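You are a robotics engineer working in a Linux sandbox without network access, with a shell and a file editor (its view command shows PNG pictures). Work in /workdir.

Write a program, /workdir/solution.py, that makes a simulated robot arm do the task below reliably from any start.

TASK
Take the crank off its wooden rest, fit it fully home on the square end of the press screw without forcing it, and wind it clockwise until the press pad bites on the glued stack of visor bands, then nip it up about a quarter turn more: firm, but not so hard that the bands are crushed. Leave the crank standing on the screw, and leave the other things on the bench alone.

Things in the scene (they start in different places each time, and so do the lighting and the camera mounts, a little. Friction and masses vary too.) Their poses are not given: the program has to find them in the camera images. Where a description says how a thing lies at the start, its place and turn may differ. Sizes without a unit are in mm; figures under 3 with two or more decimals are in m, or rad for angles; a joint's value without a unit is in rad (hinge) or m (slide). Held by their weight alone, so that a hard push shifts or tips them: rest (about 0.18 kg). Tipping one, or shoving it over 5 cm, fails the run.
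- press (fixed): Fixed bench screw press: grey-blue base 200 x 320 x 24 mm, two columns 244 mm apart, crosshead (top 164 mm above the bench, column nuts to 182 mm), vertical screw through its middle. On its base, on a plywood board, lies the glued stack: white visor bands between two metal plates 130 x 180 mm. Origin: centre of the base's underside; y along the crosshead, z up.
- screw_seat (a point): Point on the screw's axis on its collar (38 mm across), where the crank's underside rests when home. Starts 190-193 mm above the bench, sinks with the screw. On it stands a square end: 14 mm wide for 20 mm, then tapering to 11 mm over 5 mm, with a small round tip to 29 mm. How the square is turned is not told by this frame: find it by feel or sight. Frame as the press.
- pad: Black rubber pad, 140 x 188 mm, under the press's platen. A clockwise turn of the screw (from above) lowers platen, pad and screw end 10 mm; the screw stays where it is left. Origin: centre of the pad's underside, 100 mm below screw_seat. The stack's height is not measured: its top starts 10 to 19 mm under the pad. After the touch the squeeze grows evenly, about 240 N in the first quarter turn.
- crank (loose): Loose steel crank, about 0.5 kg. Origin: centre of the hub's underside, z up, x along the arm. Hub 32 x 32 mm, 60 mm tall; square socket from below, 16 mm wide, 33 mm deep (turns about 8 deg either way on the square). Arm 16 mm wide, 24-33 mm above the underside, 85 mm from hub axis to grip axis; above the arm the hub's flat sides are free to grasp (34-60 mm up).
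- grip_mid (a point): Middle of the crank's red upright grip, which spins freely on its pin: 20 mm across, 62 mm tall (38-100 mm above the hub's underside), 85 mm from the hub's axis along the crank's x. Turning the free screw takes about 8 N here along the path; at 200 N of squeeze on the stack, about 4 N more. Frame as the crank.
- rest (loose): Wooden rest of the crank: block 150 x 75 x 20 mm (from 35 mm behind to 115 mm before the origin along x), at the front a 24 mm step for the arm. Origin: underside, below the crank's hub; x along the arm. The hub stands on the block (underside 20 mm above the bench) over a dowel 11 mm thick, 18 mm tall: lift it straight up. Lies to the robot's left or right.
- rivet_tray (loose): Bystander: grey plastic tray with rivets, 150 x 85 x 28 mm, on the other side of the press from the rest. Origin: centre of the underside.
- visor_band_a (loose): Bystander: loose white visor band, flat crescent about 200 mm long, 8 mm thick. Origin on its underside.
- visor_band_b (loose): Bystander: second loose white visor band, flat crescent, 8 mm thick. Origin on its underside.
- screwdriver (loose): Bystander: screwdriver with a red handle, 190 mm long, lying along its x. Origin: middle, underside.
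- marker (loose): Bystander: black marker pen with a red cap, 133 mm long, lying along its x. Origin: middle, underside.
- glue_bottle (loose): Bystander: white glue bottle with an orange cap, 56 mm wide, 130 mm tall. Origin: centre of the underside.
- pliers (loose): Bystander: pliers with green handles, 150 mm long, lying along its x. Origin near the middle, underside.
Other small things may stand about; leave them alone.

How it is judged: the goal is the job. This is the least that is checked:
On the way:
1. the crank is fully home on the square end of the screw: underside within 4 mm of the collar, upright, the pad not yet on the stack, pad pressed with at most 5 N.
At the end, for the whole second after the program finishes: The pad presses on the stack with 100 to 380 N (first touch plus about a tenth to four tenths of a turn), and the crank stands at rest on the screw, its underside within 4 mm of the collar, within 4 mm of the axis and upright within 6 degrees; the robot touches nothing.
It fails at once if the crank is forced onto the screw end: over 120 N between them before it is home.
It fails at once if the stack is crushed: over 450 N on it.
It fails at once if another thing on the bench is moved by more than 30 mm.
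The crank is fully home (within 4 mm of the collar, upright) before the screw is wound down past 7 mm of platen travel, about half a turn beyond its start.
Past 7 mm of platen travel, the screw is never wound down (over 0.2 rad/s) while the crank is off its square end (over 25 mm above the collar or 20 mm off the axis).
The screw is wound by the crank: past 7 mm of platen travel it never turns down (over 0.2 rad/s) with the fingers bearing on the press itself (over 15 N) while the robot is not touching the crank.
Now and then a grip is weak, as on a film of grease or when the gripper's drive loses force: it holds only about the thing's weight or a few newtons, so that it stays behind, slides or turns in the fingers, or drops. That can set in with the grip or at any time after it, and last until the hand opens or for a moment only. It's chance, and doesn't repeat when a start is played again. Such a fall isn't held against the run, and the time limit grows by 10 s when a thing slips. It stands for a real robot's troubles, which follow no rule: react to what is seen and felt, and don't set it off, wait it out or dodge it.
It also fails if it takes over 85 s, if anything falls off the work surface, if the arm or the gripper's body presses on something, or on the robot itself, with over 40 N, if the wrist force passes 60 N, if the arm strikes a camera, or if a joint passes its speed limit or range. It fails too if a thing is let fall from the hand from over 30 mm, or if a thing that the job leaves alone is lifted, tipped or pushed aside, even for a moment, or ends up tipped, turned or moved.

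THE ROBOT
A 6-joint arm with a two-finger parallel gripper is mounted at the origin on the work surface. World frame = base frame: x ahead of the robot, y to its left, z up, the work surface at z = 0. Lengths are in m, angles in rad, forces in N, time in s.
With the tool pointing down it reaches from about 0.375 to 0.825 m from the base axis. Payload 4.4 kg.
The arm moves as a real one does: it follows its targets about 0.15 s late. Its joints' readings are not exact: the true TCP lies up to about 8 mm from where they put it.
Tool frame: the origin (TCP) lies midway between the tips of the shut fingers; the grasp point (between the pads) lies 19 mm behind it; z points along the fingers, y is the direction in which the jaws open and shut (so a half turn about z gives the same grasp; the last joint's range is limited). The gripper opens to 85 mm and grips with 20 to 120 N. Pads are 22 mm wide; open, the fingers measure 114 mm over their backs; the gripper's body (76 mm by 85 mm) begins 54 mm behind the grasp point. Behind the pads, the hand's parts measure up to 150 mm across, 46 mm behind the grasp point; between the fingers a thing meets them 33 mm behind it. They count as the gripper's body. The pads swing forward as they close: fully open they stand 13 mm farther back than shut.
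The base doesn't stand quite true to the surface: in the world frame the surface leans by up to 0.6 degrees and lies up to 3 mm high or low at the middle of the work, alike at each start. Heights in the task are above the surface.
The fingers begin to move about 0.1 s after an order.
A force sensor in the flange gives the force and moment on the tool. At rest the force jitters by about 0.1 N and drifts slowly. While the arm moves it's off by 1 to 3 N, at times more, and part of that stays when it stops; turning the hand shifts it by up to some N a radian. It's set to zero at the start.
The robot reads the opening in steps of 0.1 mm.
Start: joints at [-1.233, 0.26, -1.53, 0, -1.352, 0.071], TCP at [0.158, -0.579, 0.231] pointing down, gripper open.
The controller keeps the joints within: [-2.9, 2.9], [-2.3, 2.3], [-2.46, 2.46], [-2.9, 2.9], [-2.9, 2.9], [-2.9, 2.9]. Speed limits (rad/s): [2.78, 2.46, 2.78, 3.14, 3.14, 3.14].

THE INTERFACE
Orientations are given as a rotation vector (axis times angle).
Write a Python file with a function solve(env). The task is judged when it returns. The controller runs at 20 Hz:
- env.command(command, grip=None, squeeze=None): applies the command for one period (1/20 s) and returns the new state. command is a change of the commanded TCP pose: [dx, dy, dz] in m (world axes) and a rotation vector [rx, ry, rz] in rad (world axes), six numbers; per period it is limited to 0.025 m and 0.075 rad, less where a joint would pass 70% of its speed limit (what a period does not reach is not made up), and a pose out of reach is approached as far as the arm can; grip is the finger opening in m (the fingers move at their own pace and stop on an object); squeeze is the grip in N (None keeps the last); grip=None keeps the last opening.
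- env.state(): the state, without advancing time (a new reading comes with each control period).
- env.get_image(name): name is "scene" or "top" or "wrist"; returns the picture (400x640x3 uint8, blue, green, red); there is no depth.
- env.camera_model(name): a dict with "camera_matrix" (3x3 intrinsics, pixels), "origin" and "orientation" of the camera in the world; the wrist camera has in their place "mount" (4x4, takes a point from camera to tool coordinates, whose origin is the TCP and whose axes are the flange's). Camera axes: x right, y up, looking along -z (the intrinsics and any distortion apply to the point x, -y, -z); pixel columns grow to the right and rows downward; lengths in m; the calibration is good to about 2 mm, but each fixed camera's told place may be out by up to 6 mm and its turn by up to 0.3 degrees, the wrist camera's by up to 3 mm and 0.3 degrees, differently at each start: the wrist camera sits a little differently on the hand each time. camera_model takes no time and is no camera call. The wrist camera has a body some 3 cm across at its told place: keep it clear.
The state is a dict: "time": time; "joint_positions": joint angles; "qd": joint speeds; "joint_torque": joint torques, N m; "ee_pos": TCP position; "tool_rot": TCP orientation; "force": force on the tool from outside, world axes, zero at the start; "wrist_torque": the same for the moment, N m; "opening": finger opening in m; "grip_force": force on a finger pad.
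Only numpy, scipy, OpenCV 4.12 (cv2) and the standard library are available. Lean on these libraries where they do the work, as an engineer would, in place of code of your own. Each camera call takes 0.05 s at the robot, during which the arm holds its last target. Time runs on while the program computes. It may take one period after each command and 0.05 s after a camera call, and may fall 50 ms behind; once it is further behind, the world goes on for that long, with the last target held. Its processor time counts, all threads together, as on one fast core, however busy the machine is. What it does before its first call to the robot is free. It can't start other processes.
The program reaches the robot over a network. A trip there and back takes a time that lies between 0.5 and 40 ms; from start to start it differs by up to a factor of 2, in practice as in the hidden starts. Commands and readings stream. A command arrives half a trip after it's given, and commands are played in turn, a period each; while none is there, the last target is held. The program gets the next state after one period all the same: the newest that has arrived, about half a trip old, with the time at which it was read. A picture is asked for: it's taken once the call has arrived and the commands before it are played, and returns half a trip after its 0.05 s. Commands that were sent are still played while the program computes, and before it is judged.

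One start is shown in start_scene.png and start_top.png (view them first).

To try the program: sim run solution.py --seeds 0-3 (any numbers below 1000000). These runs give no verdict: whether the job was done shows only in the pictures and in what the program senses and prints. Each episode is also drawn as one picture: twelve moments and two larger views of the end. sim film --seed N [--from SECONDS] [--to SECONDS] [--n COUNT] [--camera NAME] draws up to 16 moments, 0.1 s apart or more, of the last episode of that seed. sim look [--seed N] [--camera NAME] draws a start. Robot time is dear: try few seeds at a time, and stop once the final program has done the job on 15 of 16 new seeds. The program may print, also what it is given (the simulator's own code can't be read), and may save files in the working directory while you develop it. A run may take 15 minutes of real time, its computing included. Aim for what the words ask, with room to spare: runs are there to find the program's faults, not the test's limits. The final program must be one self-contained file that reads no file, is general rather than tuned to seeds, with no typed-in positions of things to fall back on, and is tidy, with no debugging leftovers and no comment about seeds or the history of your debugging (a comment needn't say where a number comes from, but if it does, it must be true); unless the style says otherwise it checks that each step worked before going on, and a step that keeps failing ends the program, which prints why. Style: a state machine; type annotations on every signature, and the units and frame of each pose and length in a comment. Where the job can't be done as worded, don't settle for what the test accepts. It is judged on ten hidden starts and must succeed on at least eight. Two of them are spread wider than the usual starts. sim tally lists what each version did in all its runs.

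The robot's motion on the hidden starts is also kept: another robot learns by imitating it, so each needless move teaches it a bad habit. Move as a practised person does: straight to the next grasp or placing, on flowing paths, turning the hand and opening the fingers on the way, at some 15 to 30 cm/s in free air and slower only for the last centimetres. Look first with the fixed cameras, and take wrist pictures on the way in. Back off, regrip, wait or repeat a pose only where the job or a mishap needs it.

View /workdir/start_scene.png

View /workdir/start_top.png

```bash
cd /workdir; ls -la; sim --help; sim run --help; sim look --help; sim film --help; nproc; python3 --version
```

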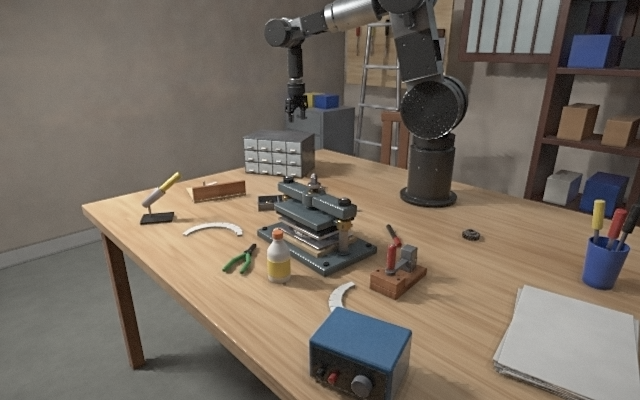

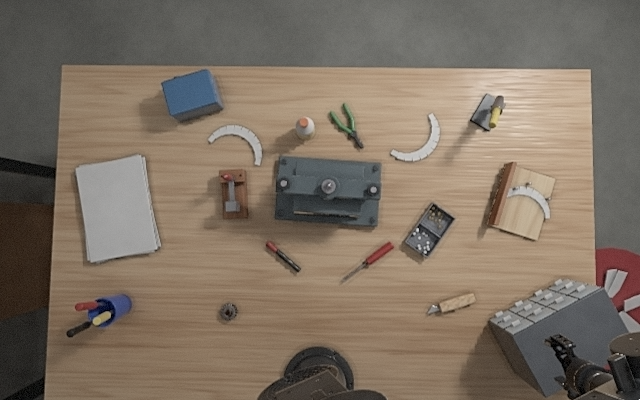

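```text
total 708
drwxr-xr-x  3 agent agent   4096 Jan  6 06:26 .
drwxr-xr-x 23 root  root    4096 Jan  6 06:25 ..
drwxr-xr-x  2 agent agent   4096 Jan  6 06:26 pics
-rw-r--r--  1 agent agent 356887 Jan  1  1970 start_scene.png
-rw-r--r--  1 agent agent 348565 Jan  1  1970 start_top.png
usage: sim [-h] {run,look,film,tally} ...

positional arguments:
  {run,look,film,tally}

options:
  -h, --help            show this help message and exit
usage: sim run [-h] [--seeds SEEDS] [--film] program

positional arguments:
  program

options:
  -h, --help     show this help message and exit
  --seeds SEEDS
  --film
usage: sim look [-h] [--seed SEED] [--camera CAMERA]

options:
  -h, --help       show this help message and exit
  --seed SEED
  --camera CAMERA
usage: sim film [-h] [--seed SEED] [--from START] [--to STOP] [--n N]
                [--camera CAMERA]

options:
  -h, --help       show this help message and exit
  --seed SEED
  --from START
  --to STOP
  --n N
  --camera CAMERA
4
Python 3.13.15
```

```bash
cd /workdir; mkdir -p d; cat > probe0.py <<'E'
import numpy as np, cv2, pickle, os, time
def solve(env):
    s=env.state()
    out={'s':s}
    for n in ['scene','top','wrist']:
        out[n]=env.get_image(n); out[n+'_m']=env.camera_model(n)
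    k=len([f for f in os.listdir('d') if f.startswith('start')])
    pickle.dump(out,open(f'd/start_{time.time_ns()}.pkl','wb'))
    np.set_printoptions(precision=4,suppress=True)
    print(s)
    for n in ['scene','top','wrist']: print(n,out[n+'_m'])
E
sim run probe0.py --seeds 0-1; ls d pics; sim tally
```

```text
seed 0: ran (1.51 s)
  peaks (forces smoothed over 0.04 s; joint_speed as a share of its limit): {'wrist_N': 0.04, 'joint_speed': 0.0}
  printed:
    {'time': 0.0, 'joint_positions': array([-1.2328,  0.2605, -1.5304,  0.0001, -1.3517,  0.0713]), 'qd': array([ 0.0011, -0.0008, -0.0026, -0.001 , -0.0025, -0.0001]), 'joint_torque': array([  0.1116, -56.6887,  35.9294,  -1.365 ,  -0.0304,   0.0233]), 'ee_pos': array([ 0.1581, -0.5785,  0.2307]), 'tool_rot': array([-2.4967,  1.9059,  0.0013]), 'force': array([0., 0., 0.]), 'wrist_torque': array([-0.    , -0.0005,  0.0003]), 'grip_force': 0.0, 'opening': 0.085426}
    scene {'camera_matrix': array([[398.6566,   0.    , 322.7685],
           [  0.    , 398.6566, 201.2442],
           [  0.    ,   0.    ,   1.    ]]), 'origin': array([1.2996, 0.7282, 0.5522]), 'orientation': array([0.5766, 1.3421, 2.0228])}
    top {'camera_matrix': array([[406.5055,   0.    , 317.2529],
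           [  0.    , 406.5055, 196.946 ],
           [  0.    ,   0.    ,   1.    ]]), 'origin': array([ 0.4898, -0.0085,  1.2691]), 'orientation': array([ 0.0584, -0.0583, -1.5774])}
    wrist {'camera_matrix': array([[285.7121,   0.    , 316.8285],
           [  0.    , 285.7121, 199.8994],
           [  0.    ,   0.    ,   1.    ]]), 'mount': array([[-0.0001,  0.9442,  0.3294,  0.0854],
           [ 1.    ,  0.0001, -0.0001, -0.0191],
           [-0.0002,  0.3294, -0.9442, -0.1427],
           [ 0.    ,  0.    ,  0.    ,  1.    ]])}
seed 1: ran (1.5 s)
  peaks (forces smoothed over 0.04 s; joint_speed as a share of its limit): {'wrist_N': 0.04, 'joint_speed': 0.0}
  printed:
    {'time': 0.0, 'joint_positions': array([-1.2328,  0.2605, -1.5304,  0.0001, -1.3517,  0.0713]), 'qd': array([-0.0006,  0.0004, -0.0022, -0.0001,  0.0024,  0.0021]), 'joint_torque': array([  0.1242, -56.7649,  35.9582,  -1.3564,   0.0337,   0.0541]), 'ee_pos': array([ 0.1581, -0.5785,  0.2307]), 'tool_rot': array([-2.4966,  1.9059,  0.0013]), 'force': array([0., 0., 0.]), 'wrist_torque': array([0.0057, 0.0038, 0.0021]), 'grip_force': 0.0, 'opening': 0.085426}
    scene {'camera_matrix': array([[398.6566,   0.    , 322.7685],
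           [  0.    , 398.6566, 201.2442],
           [  0.    ,   0.    ,   1.    ]]), 'origin': array([1.3027, 0.7046, 0.5153]), 'orientation': array([0.5968, 1.3535, 1.9918])}
    top {'camera_matrix': array([[406.5055,   0.    , 317.2529],
           [  0.    , 406.5055, 196.946 ],
           [  0.    ,   0.    ,   1.    ]]), 'origin': array([0.4715, 0.0017, 1.2909]), 'orientation': array([ 0.0677, -0.0631, -1.5904])}
    wrist {'camera_matrix': array([[285.7121,   0.    , 316.8285],
           [  0.    , 285.7121, 199.8994],
           [  0.    ,   0.    ,   1.    ]]), 'mount': array([[-0.0001,  0.9442,  0.3294,  0.0854],
           [ 1.    ,  0.0001, -0.0001, -0.0191],
           [-0.0002,  0.3294, -0.9442, -0.1427],
           [ 0.    ,  0.    ,  0.    ,  1.    ]])}
2 run
d:
start_1799216795756958983.pkl
start_1799216795882029327.pkl

pics:
version 1, probe0.py: 2 runs, on seeds 0-1; peak wrist force 0 N, highest fall 0 mm, largest shift of a thing to be left alone 0 mm
The program as it stands hasn't run.
```

```bash
cd /workdir; for s in 0 1 2 3 4 5; do sim look --seed $s --camera top; done; sim look --seed 0 --camera wrist; sim look --seed 0;  ls -la pics . ; python3 -c "import cv2,scipy,numpy;print(cv2.__version__,scipy.__version__,numpy.__version__)"; pip list 2>/dev/null
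```

```text
picture: /workdir/pics/look_1.png
picture: /workdir/pics/look_2.png
picture: /workdir/pics/look_3.png
picture: /workdir/pics/look_4.png
picture: /workdir/pics/look_5.png
picture: /workdir/pics/look_6.png
picture: /workdir/pics/look_7.png
picture: /workdir/pics/look_8.png
.:
total 716
drwxr-xr-x  4 agent agent   4096 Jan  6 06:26 .
drwxr-xr-x 23 root  root    4096 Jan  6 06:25 ..
drwxr-xr-x  2 agent agent   4096 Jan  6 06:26 d
drwxr-xr-x  2 agent agent   4096 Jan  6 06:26 pics
-rw-r--r--  1 agent agent    447 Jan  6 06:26 probe0.py
-rw-r--r--  1 agent agent 356887 Jan  1  1970 start_scene.png
-rw-r--r--  1 agent agent 348565 Jan  1  1970 start_top.png

pics:
total 2744
drwxr-xr-x 2 agent agent   4096 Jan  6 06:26 .
drwxr-xr-x 4 agent agent   4096 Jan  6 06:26 ..
-rw-r--r-- 1 agent agent 349164 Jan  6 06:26 look_1.png
-rw-r--r-- 1 agent agent 352310 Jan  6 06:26 look_2.png
-rw-r--r-- 1 agent agent 350962 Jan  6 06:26 look_3.png
-rw-r--r-- 1 agent agent 354501 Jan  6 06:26 look_4.png
-rw-r--r-- 1 agent agent 346667 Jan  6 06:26 look_5.png
-rw-r--r-- 1 agent agent 353838 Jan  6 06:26 look_6.png
-rw-r--r-- 1 agent agent 319558 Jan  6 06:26 look_7.png
-rw-r--r-- 1 agent agent 352995 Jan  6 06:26 look_8.png
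4.12.0 1.16.1 2.3.5
```

```bash
cd /workdir; for s in 6 7 8 9 10 11; do sim look --seed $s --camera top; done; python3 -c "
import cv2,numpy as np
ims=[cv2.imread(f'pics/look_{i}.png') for i in [1,2,3,4,5,6,9,10,11,12,13,14]]
print(ims[0].shape)
c=[cv2.resize(i[80:300,150:490],None,fx=2,fy=2,interpolation=cv2.INTER_CUBIC) for i in ims]
cv2.imwrite('m.png',np.vstack([np.hstack(c[i:i+3]) for i in (0,3,6,9)]))
"
```

View /workdir/m.png

View /workdir/pics/look_7.png

```text
picture: /workdir/pics/look_9.png
picture: /workdir/pics/look_10.png
picture: /workdir/pics/look_11.png
picture: /workdir/pics/look_12.png
picture: /workdir/pics/look_13.png
picture: /workdir/pics/look_14.png
(400, 640, 3)
```

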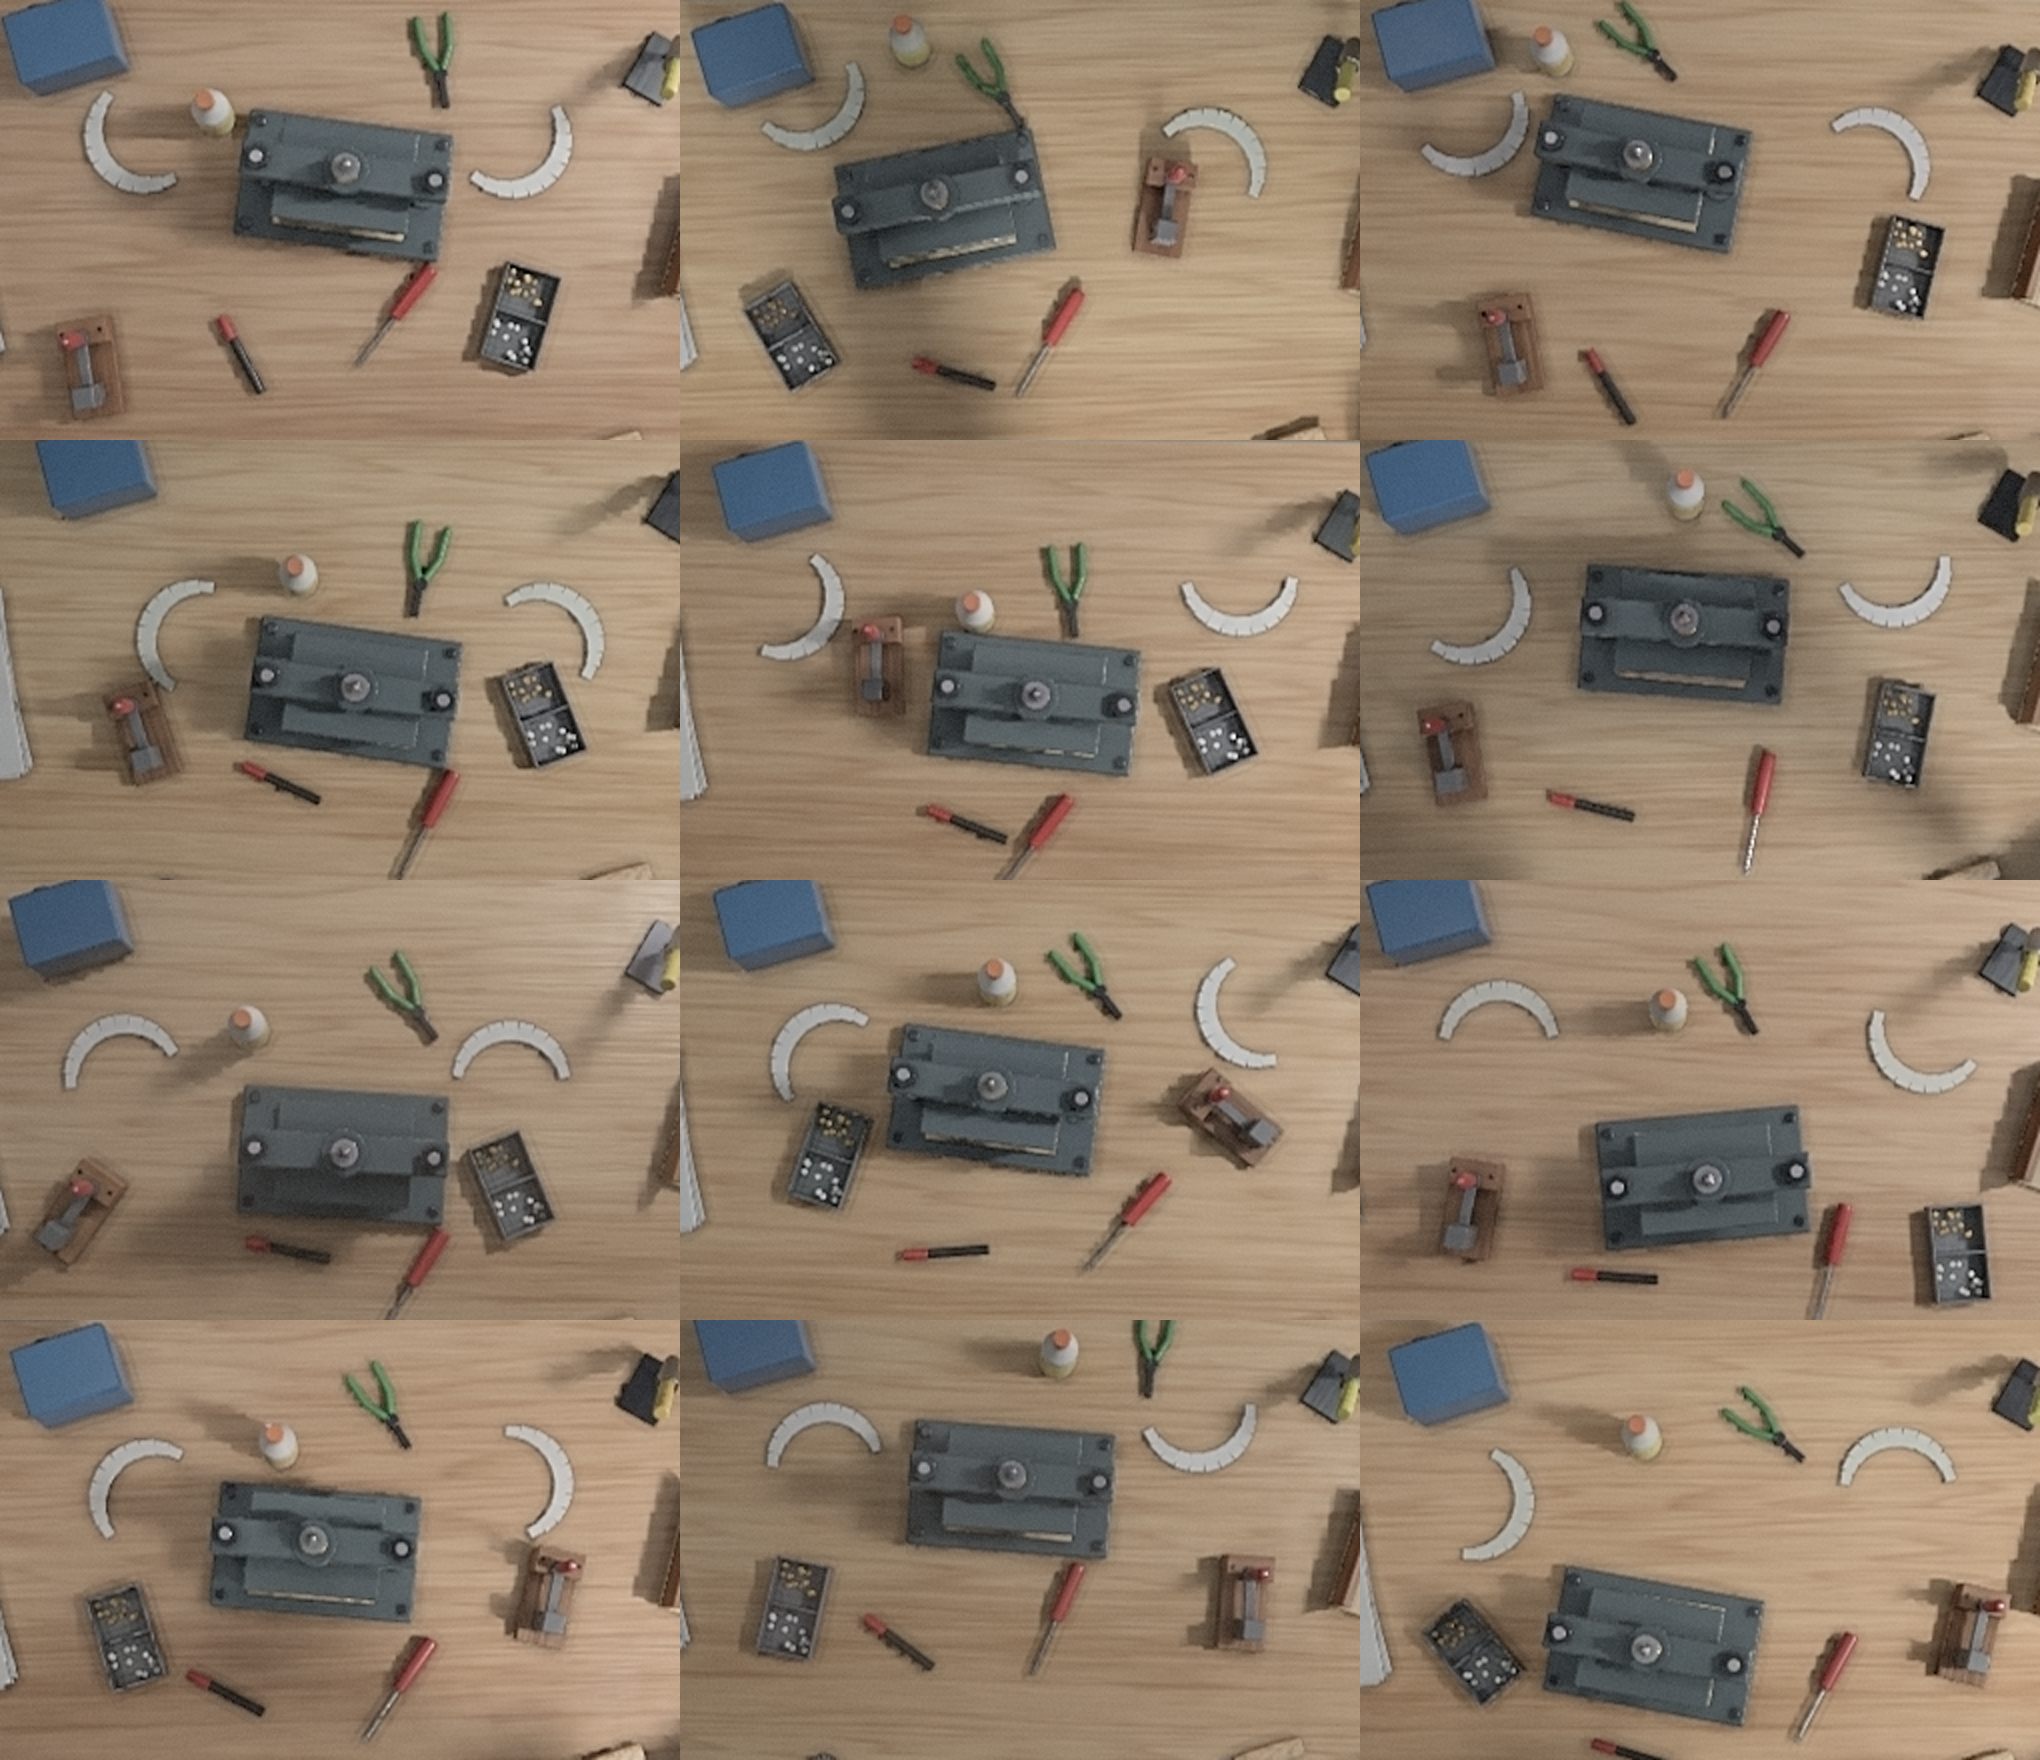

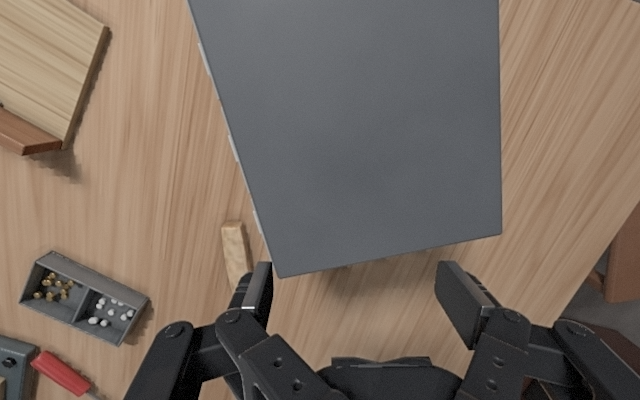

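```bash
cd /workdir; python3 -c "
import cv2,numpy as np
ims=[cv2.imread(f'pics/look_{i}.png') for i in [1,2,3,4,5,6,9,10,11,12,13,14]]
P=[(88,365),(1165-680,205),(1510-1360,345),(140,735-440),(875-680,665-440),(1450-1360,755-440),(80,1210-880),(1230-680,1115-880),(1470-1360,1210-880),(552,1595-1320),(1250-680,1600-1320),(1975-1360,1632-1320)]
c=[]
for im,(u,v) in zip(ims,P):
    u=150+u//2;v=80+v//2
    c.append(cv2.resize(im[v-35:v+35,u-35:u+35],None,fx=6,fy=6,interpolation=cv2.INTER_CUBIC))
cv2.imwrite('m.png',np.vstack([np.hstack(c[i:i+4]) for i in (0,4,8)]))
r=[]
for im in ims[:6]:
    lab=cv2.cvtColor(cv2.GaussianBlur(im,(0,0),.7),cv2.COLOR_BGR2LAB)[60:320,130:510].astype(float)
    f=cv2.GaussianBlur(im,(0,0),.7)[60:320,130:510].astype(float)+4
    a=np.log(f[...,2]/f[...,1]); b=np.log(f[...,1]/f[...,0])
    r.append(np.hstack([np.clip(lab[...,0],0,255),np.clip(a*300+30,0,255),np.clip(b*300+60,0,255)]))
cv2.imwrite('m2.png',np.vstack(r).astype(np.uint8))
"
```

View /workdir/m.png

View /workdir/m2.png

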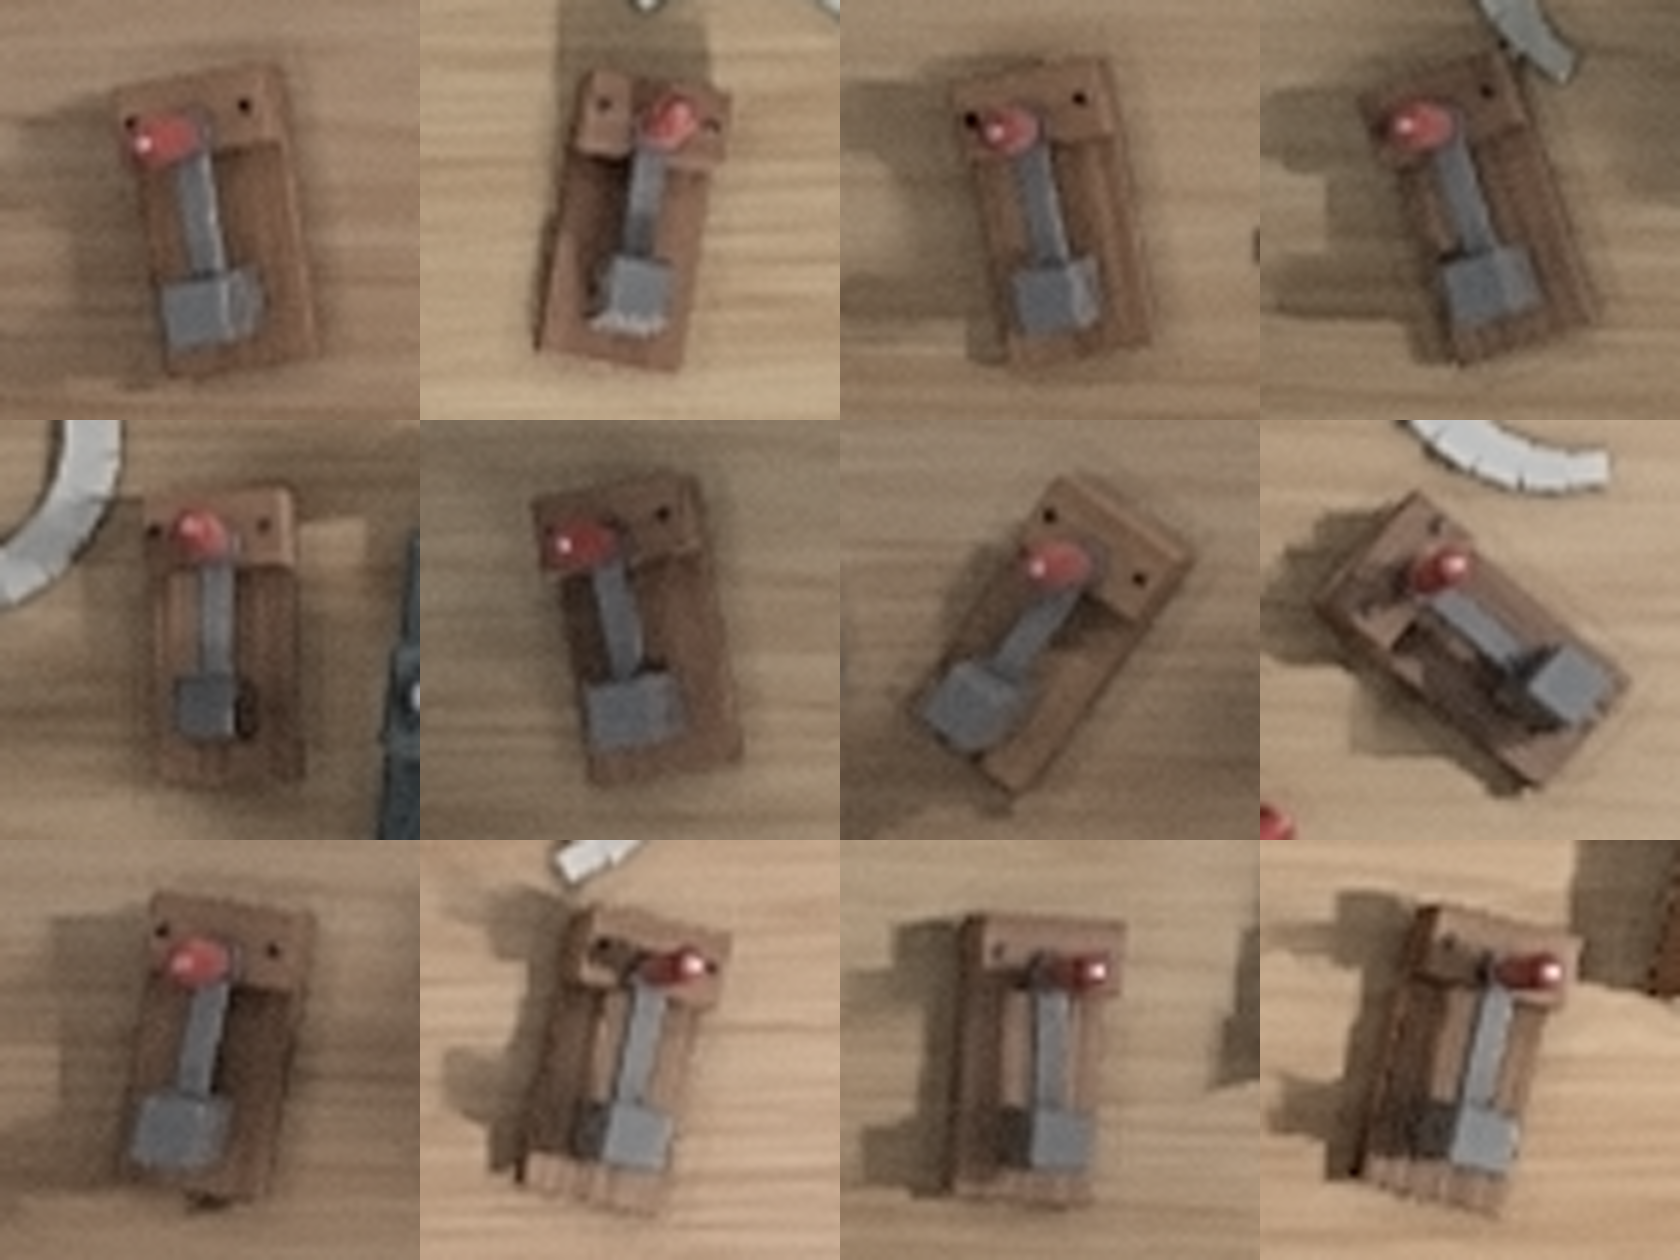

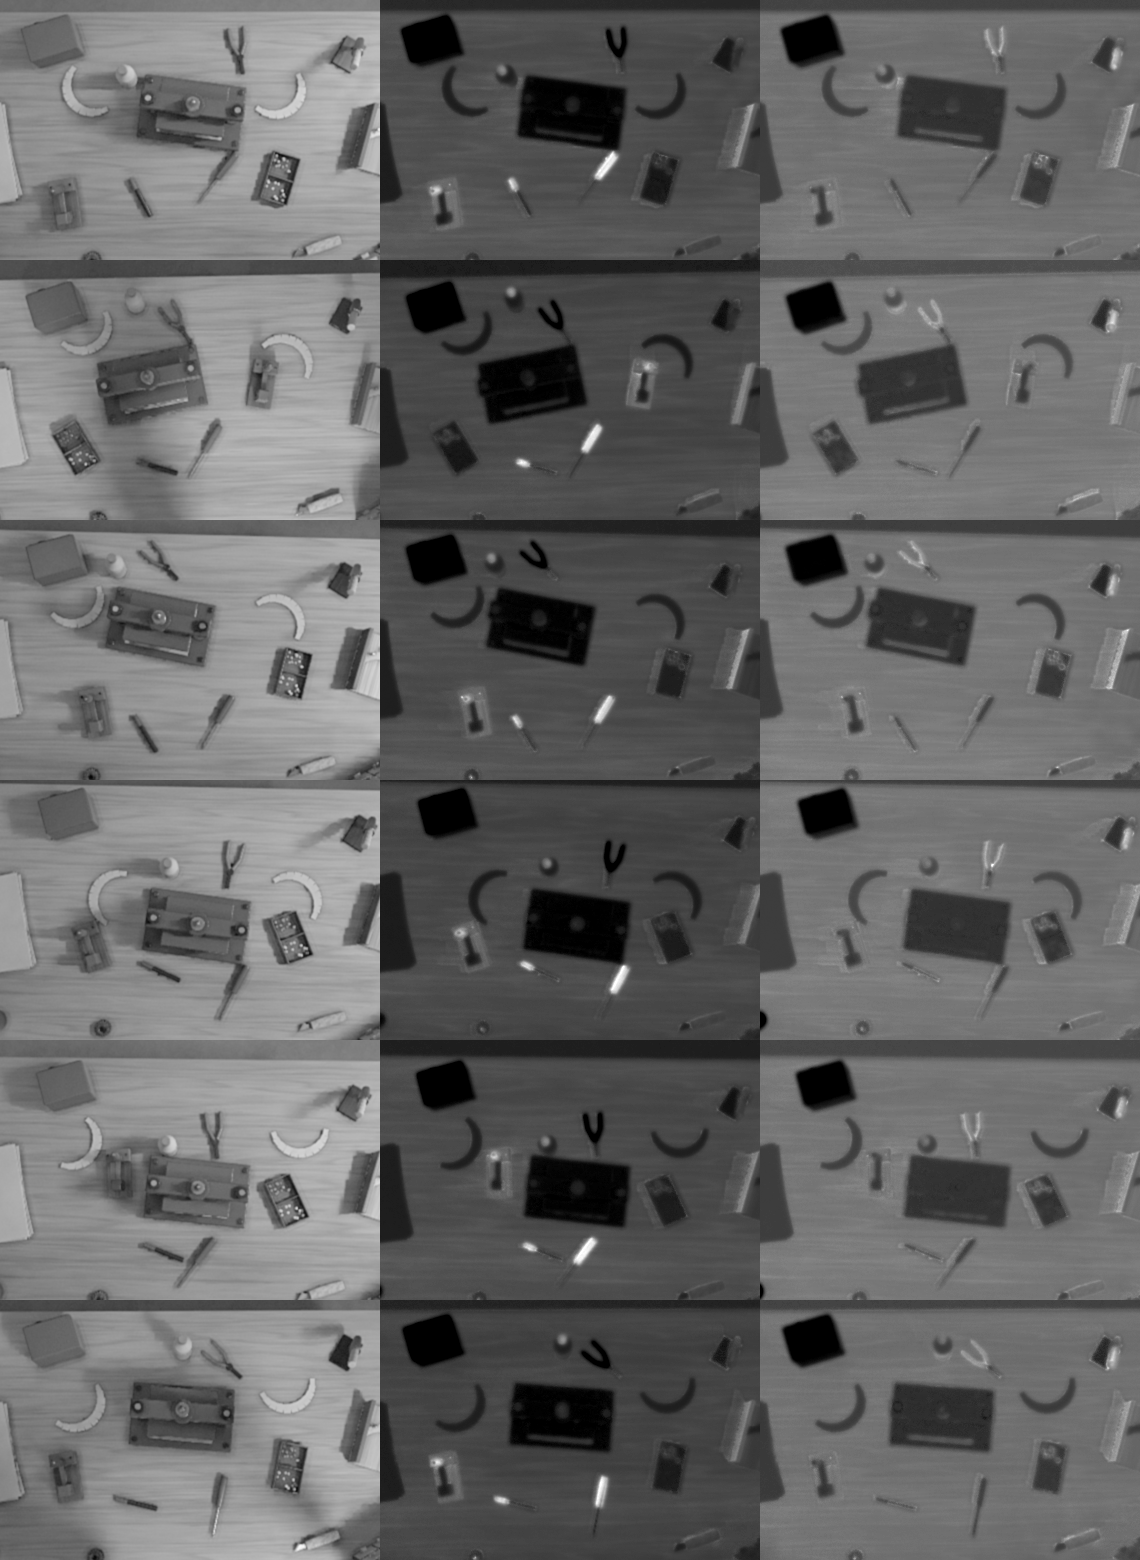

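```bash
cd /workdir; cat > v0.py <<'E'
import numpy as np, cv2
from scipy.spatial.transform import Rotation as Rot
from scipy.optimize import minimize
from scipy.ndimage import map_coordinates
def rz(a):
    c,s=np.cos(a),np.sin(a); return np.array([[c,-s,0],[s,c,0],[0,0,1.]])
class Cam:
    def __init__(s,K,R,o): s.K=np.array(K);s.R=R;s.o=np.array(o)
    def project(s,P):
        q=(P-s.o)@s.R
        return np.stack([s.K[0,2]+s.K[0,0]*q[...,0]/-q[...,2], s.K[1,2]-s.K[1,1]*q[...,1]/-q[...,2]],-1)
    def hit(s,uv,z):
        uv=np.asarray(uv,float)
        d=np.stack([(uv[...,0]-s.K[0,2])/s.K[0,0],-(uv[...,1]-s.K[1,2])/s.K[1,1],-np.ones(uv.shape[:-1])],-1)@s.R.T
        return s.o+d*((z-s.o[2])/d[...,2:3])
def fixed(m): return Cam(m['camera_matrix'],Rot.from_rotvec(m['orientation']).as_matrix(),m['origin'])
def redness(im,sig=.7):
    f=cv2.GaussianBlur(im,(0,0),sig).astype(np.float32)+4
    return np.log(f[...,2]/f[...,1])
def samp(a,uv): return map_coordinates(a,[uv[...,1],uv[...,0]],order=1,mode='nearest')
def find_press(im,cam):
    r=redness(im); bench=np.median(r[100:300,120:520])
    m=(r<bench-.2).astype(np.uint8)
    m=cv2.morphologyEx(m,cv2.MORPH_OPEN,np.ones((5,5),np.uint8))
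    best=None
    for c in cv2.findContours(m,cv2.RETR_EXTERNAL,cv2.CHAIN_APPROX_NONE)[0]:
        if cv2.contourArea(c)<2000: continue
        P=cam.hit(c[:,0],.024)[:,:2].astype(np.float32)
        (x,y),(w,h),a=cv2.minAreaRect(P)
        a=np.radians(a)
        if w>h: w,h,a=h,w,a+np.pi/2
        e=abs(w-.2)+abs(h-.32)
        if best is None or e<best[0]: best=(e,x,y,(a+np.pi/2)%np.pi-np.pi/2,w,h)
    g=cv2.GaussianBlur(cv2.cvtColor(im,cv2.COLOR_BGR2GRAY).astype(np.float32),(0,0),1.8)
    pts=np.array([[0,-.122,.182],[0,.122,.182],[0,0,.2]])
    d=np.arange(-.02,.0201,.001); A=best[3]+np.radians(np.arange(-6,6.1,1))
    XY=np.stack(np.meshgrid(d+best[1],d+best[2],[0.]),-1).reshape(-1,1,3)
    S=np.array([samp(g,cam.project(XY+pts@rz(a).T)).sum(-1) for a in A])
    i,j=np.unravel_index(S.argmax(),S.shape)
    return np.array([*XY[j,0,:2],A[i]]),best
def find_crank(im,cam):
    r=redness(im); bench=np.median(r[100:300,120:520]); r=r-bench
    n,l,st,ce=cv2.connectedComponentsWithStats((r>.35).astype(np.uint8))
    steel=np.array([[x,y,.08] for x in(-.01,0,.01) for y in (-.01,0,.01)]+[[x,0,.053] for x in np.arange(.025,.066,.005)])
    wood=np.array([[x,y,.02] for x in np.arange(-.025,.07,.012) for y in(-.031,.031)]+[[.105,y,.044] for y in (-.03,-.015,0,.015,.03)])
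    red=np.array([[.085,0,z] for z in (.07,.09,.11)])
    def score(o,a):
        f=lambda P: samp(r,cam.project(o+P@rz(a).T))
        return -np.clip(f(steel),-.22,.1).mean()+np.clip(f(wood),-.1,.1).mean()+.4*np.clip(f(red),0,.6).mean()
    out=[]
    for k in range(1,n):
        if not 12<st[k,4]<200: continue
        g=cam.hit(ce[k],.095)*[1,1,0]
        s,a=max((score(g-rz(a)@[.085,0,0],a),a) for a in np.radians(np.arange(-180,180,5)))
        out.append((s,*(g-rz(a)@[.085,0,0])[:2],a))
    out.sort(reverse=True)
    return np.array(out[0][1:]),[round(o[0],2) for o in out]
E
cat > t.py <<'E'
from v0 import *
import pickle,glob
np.set_printoptions(precision=4,suppress=True)
for f in sorted(glob.glob('d/start*')):
    D=pickle.load(open(f,'rb')); cam=fixed(D['top_m'])
    print(find_press(D['top'],cam),find_crank(D['top'],cam))
for i in [1,2,3,4,5,6,9,10,11,12,13,14]:
    im=cv2.imread(f'pics/look_{i}.png'); p,b=find_press(im,cam)
    print(p,np.array(b),*find_crank(im,cam))
E
python3 t.py
```

```text
(array([ 0.6621, -0.024 , -0.1417]), (0.0304399621486664, 0.6590903401374817, -0.02202478051185608, np.float64(-0.14167843893750742), 0.1846802532672882, 0.3048797845840454)) (array([0.2486, 0.5963, 1.6581]), [np.float32(0.45), np.float32(0.36), np.float32(0.24)])
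(array([0.6214, 0.1146, 0.1845]), (0.038769845366477984, 0.6213832497596741, 0.11557044088840485, np.float64(0.1845100587492512), 0.18161238729953766, 0.2996177673339844)) (array([0.2145, 0.6014, 1.3963]), [np.float32(0.43), np.float32(0.35), np.float32(0.27)])
[ 0.6566 -0.0139 -0.1571] [ 0.0213  0.6556 -0.0099 -0.1571  0.1875  0.3112] [0.2454 0.6267 1.6581] [np.float32(0.44), np.float32(0.36), np.float32(0.24)]
[0.6221 0.1139 0.1751] [0.0386 0.6211 0.1159 0.1926 0.1817 0.2997] [0.2144 0.6011 1.3963] [np.float32(0.43), np.float32(0.35), np.float32(0.26)]
[ 0.6772  0.0794 -0.2136] [ 0.0342  0.6762  0.0864 -0.2136  0.1823  0.3035] [0.2551 0.6232 1.5708] [np.float32(0.44), np.float32(0.22), np.float32(0.2)]
[ 0.5457 -0.0238 -0.164 ] [ 0.0386  0.5497 -0.0238 -0.164   0.1813  0.3002] [0.2756 0.5777 1.4835] [np.float32(0.41), np.float32(0.34), np.float32(0.31), np.float32(0.28)]
[ 0.5355 -0.0258 -0.1275] [ 0.0371  0.5325 -0.0258 -0.1275  0.1807  0.3022] [0.2531 0.5888 1.5708] [np.float32(0.44), np.float32(0.34), np.float32(0.28), np.float32(0.24)]
[ 0.6397  0.0173 -0.1039] [ 0.0509  0.6487  0.0233 -0.0341  0.1715  0.2976] [0.2285 0.6125 1.3963] [np.float32(0.44), np.float32(0.37), np.float32(0.25), np.float32(0.23)]
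Traceback (most recent call last):
  File "/workdir/t.py", line 8, in <module>
    im=cv2.imread(f'pics/look_{i}.png'); p,b=find_press(im,cam)
                                             ~~~~~~~~~~^^^^^^^^
  File "/workdir/v0.py", line 36, in find_press
    d=np.arange(-.02,.0201,.001); A=best[3]+np.radians(np.arange(-6,6.1,1))
                                    ~~~~^^^
TypeError: 'NoneType' object is not subscriptable
```

```bash
cd /workdir; cat > t.py <<'E'
from v0 import *
P=[(88,365),(1165-680,205),(1510-1360,345),(140,735-440),(875-680,665-440),(1450-1360,755-440),(80,1210-880),(1230-680,1115-880),(1470-1360,1210-880),(552,1595-1320),(1250-680,1600-1320),(1975-1360,1632-1320)]
Q=[(345,165),(935-680,195),(1638-1360,155),(355,688-440),(1035-680,695-440),(1685-1360,620-440),(345,1152-880),(992-680,1085-880),(1708-1360,1180-880),(313,1540-1320),(1012-680,1473-1320),(1646-1360,1647-1320)]
np.set_printoptions(precision=2,suppress=True,linewidth=150)
for i,(u,v),(a,b) in zip([1,2,3,4,5,6,9,10,11,12,13,14],P,Q):
    im=cv2.imread(f'pics/look_{i}.png'); r=redness(im); bench=np.median(r[100:300,120:520]);u=150+u//2;v=80+v//2;a=150+a//2;b=80+b//2
    print(round(bench,3),np.percentile(r[100:300,120:520],[25,75])-bench,'press',np.percentile(r[b-22:b+22,a-40:a+40],[10,50,80])-bench,'crank',np.percentile(r[v-22:v+22,u-11:u+11],[3,10,50,70,97,99.5])-bench)
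E
python3 t.py
```

```text
0.156 [-0.02  0.02] press [-0.26 -0.25 -0.23] crank [-0.16 -0.13  0.09  0.11  0.34  0.44]
0.137 [-0.02  0.01] press [-0.24 -0.22 -0.2 ] crank [-0.13 -0.09  0.1   0.13  0.31  0.39]
0.15 [-0.02  0.01] press [-0.25 -0.23 -0.21] crank [-0.14 -0.11  0.08  0.11  0.24  0.33]
0.133 [-0.02  0.01] press [-0.24 -0.23 -0.22] crank [-0.14 -0.11  0.06  0.1   0.3   0.38]
0.147 [-0.02  0.02] press [-0.25 -0.23 -0.22] crank [-0.13 -0.1   0.08  0.1   0.28  0.4 ]
0.124 [-0.02  0.01] press [-0.23 -0.22 -0.2 ] crank [-0.12 -0.1   0.09  0.12  0.37  0.5 ]
0.141 [-0.02  0.02] press [-0.21 -0.19 -0.16] crank [-0.11 -0.07  0.07  0.09  0.27  0.39]
0.139 [-0.02  0.02] press [-0.25 -0.23 -0.22] crank [-0.11 -0.05  0.05  0.08  0.3   0.49]
0.154 [-0.03  0.01] press [-0.25 -0.24 -0.23] crank [-0.15 -0.13  0.08  0.11  0.31  0.42]
0.167 [-0.02  0.01] press [-0.27 -0.25 -0.24] crank [-0.16 -0.13  0.02  0.06  0.22  0.43]
0.149 [-0.02  0.01] press [-0.23 -0.21 -0.19] crank [-0.13 -0.1   0.04  0.07  0.23  0.39]
0.158 [-0.02  0.01] press [-0.26 -0.25 -0.24] crank [-0.15 -0.12  0.04  0.08  0.24  0.51]
```

```bash
cd /workdir; python3 - <<'E'
s=open('v0.py').read()
s=s.replace("bench-.2)","bench-.13)")
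i=s.index('def find_crank')
s=s[:i]+'''def find_crank(im,cam):
    r=redness(im); bench=np.median(r[100:300,120:520]); r=r-bench
    n,l,st,ce=cv2.connectedComponentsWithStats((r>.25).astype(np.uint8))
    steel=np.array([[x,y,.08] for x in(-.01,0,.01) for y in (-.01,0,.01)]+[[x,0,.053] for x in np.arange(.025,.066,.005)])
    wood=np.array([[x,y,.02] for x in np.arange(-.025,.07,.012) for y in(-.031,.031)]+[[.105,y,.044] for y in (-.03,-.015,0,.015,.03)])
    ring=np.array([[x,y,.02] for x in np.arange(-.03,.12,.02) for y in(-.052,.052)]+[[x,y,.02] for x in(-.05,.135) for y in (-.03,0,.03)])
    red=np.array([[.085,0,z] for z in (.075,.09,.105)])
    def cost(g,A):
        R=np.array([rz(a).T for a in A])
        f=lambda P: samp(r,cam.project(g[:,None,None]+((P-[.085,0,0])@R)[None]))
        c=lambda P,v: np.minimum(abs(f(P)-v),.12).mean(-1)
        return 2*c(steel,-.14)+c(wood,.10)+c(ring,0)+.3*np.clip(.4-f(red),0,.4).mean(-1)
    out=[]
    d=np.arange(-.006,.0061,.002); G=np.stack(np.meshgrid(d,d,[0.]),-1).reshape(-1,3)
    for k in range(1,n):
        if not 10<st[k,4]<200: continue
        g=cam.hit(ce[k],.095)*[1,1,0]
        A=np.radians(np.arange(-180,180,6)); a=A[cost(g[None],A)[0].argmin()]
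        A=a+np.radians(np.arange(-8,8.1,2)); C=cost(g+G,A); i,j=np.unravel_index(C.argmin(),C.shape)
        out.append((C.min(),*(g+G[i]-rz(A[j])@[.085,0,0])[:2],A[j]))
    out.sort()
    return np.array(out[0][1:]),np.array([o[0] for o in out])
'''
open('v0.py','w').write(s)
E
cat > t.py <<'E'
from v0 import *
import pickle,glob
np.set_printoptions(precision=3,suppress=True,linewidth=200)
for f in sorted(glob.glob('d/start*')):
    D=pickle.load(open(f,'rb')); cam=fixed(D['top_m'])
    print(find_press(D['top'],cam)[0],find_crank(D['top'],cam))
for i in [1,2,3,4,5,6,9,10,11,12,13,14]:
    im=cv2.imread(f'pics/look_{i}.png'); p,b=find_press(im,cam)
    print(p,np.array(b),*find_crank(im,cam))
E
python3 t.py
```

```text
[ 0.662 -0.024 -0.145] (array([0.346, 0.356, 0.175]), array([0.097, 0.259, 0.284, 0.317], dtype=float32))
[0.621 0.114 0.185] (array([ 0.574, -0.221, -0.175]), array([0.126, 0.256, 0.274, 0.318], dtype=float32))
[ 0.657 -0.013 -0.163] [ 0.009  0.656 -0.009 -0.163  0.197  0.326] [0.34  0.377 0.175] [0.096 0.257 0.277 0.316]
[0.622 0.115 0.183] [0.009 0.62  0.121 0.183 0.193 0.322] [ 0.574 -0.221 -0.175] [0.124 0.271 0.275 0.314]
[ 0.678  0.079 -0.214] [ 0.014  0.678  0.092 -0.214  0.192  0.326] [0.373 0.283 0.175] [0.128 0.245 0.27  0.273 0.313]
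[ 0.545 -0.024 -0.165] [ 0.012  0.55  -0.024 -0.165  0.193  0.316] [0.453 0.292 0.314] [0.118 0.234 0.254 0.289]
[ 0.535 -0.025 -0.127] [ 0.01   0.534 -0.025 -0.127  0.194  0.315] [0.552 0.219 0.   ] [0.127 0.262 0.262 0.327]
[ 0.639  0.017 -0.095] [ 0.01   0.641  0.023 -0.095  0.193  0.317] [0.425 0.374 0.209] [0.135 0.238 0.269 0.325]
[ 0.513 -0.009 -0.075] [ 0.019  0.515 -0.006 -0.075  0.191  0.311] [ 0.404  0.431 -0.698] [0.139 0.234 0.253]
[ 0.605  0.034 -0.159] [ 0.01   0.603  0.038 -0.159  0.195  0.325] [ 0.539 -0.362  0.873] [0.11  0.268 0.269 0.285 0.328]
[ 0.476 -0.012  0.068] [ 0.009  0.48  -0.008  0.068  0.193  0.322] [ 0.399  0.36  -0.209] [0.091 0.248 0.288 0.305 0.321]
[ 0.584  0.032 -0.108] [ 0.008  0.583  0.038 -0.108  0.193  0.319] [ 0.466 -0.315 -0.244] [0.098 0.224 0.244]
[ 0.676  0.005 -0.099] [ 0.018  0.682  0.009 -0.099  0.19   0.312] [ 0.452 -0.344 -0.105] [0.144 0.225 0.306]
[ 0.437  0.072 -0.2  ] [ 0.01   0.438  0.077 -0.2    0.191  0.321] [ 0.405 -0.408 -0.279] [0.126 0.275 0.29  0.337]
```

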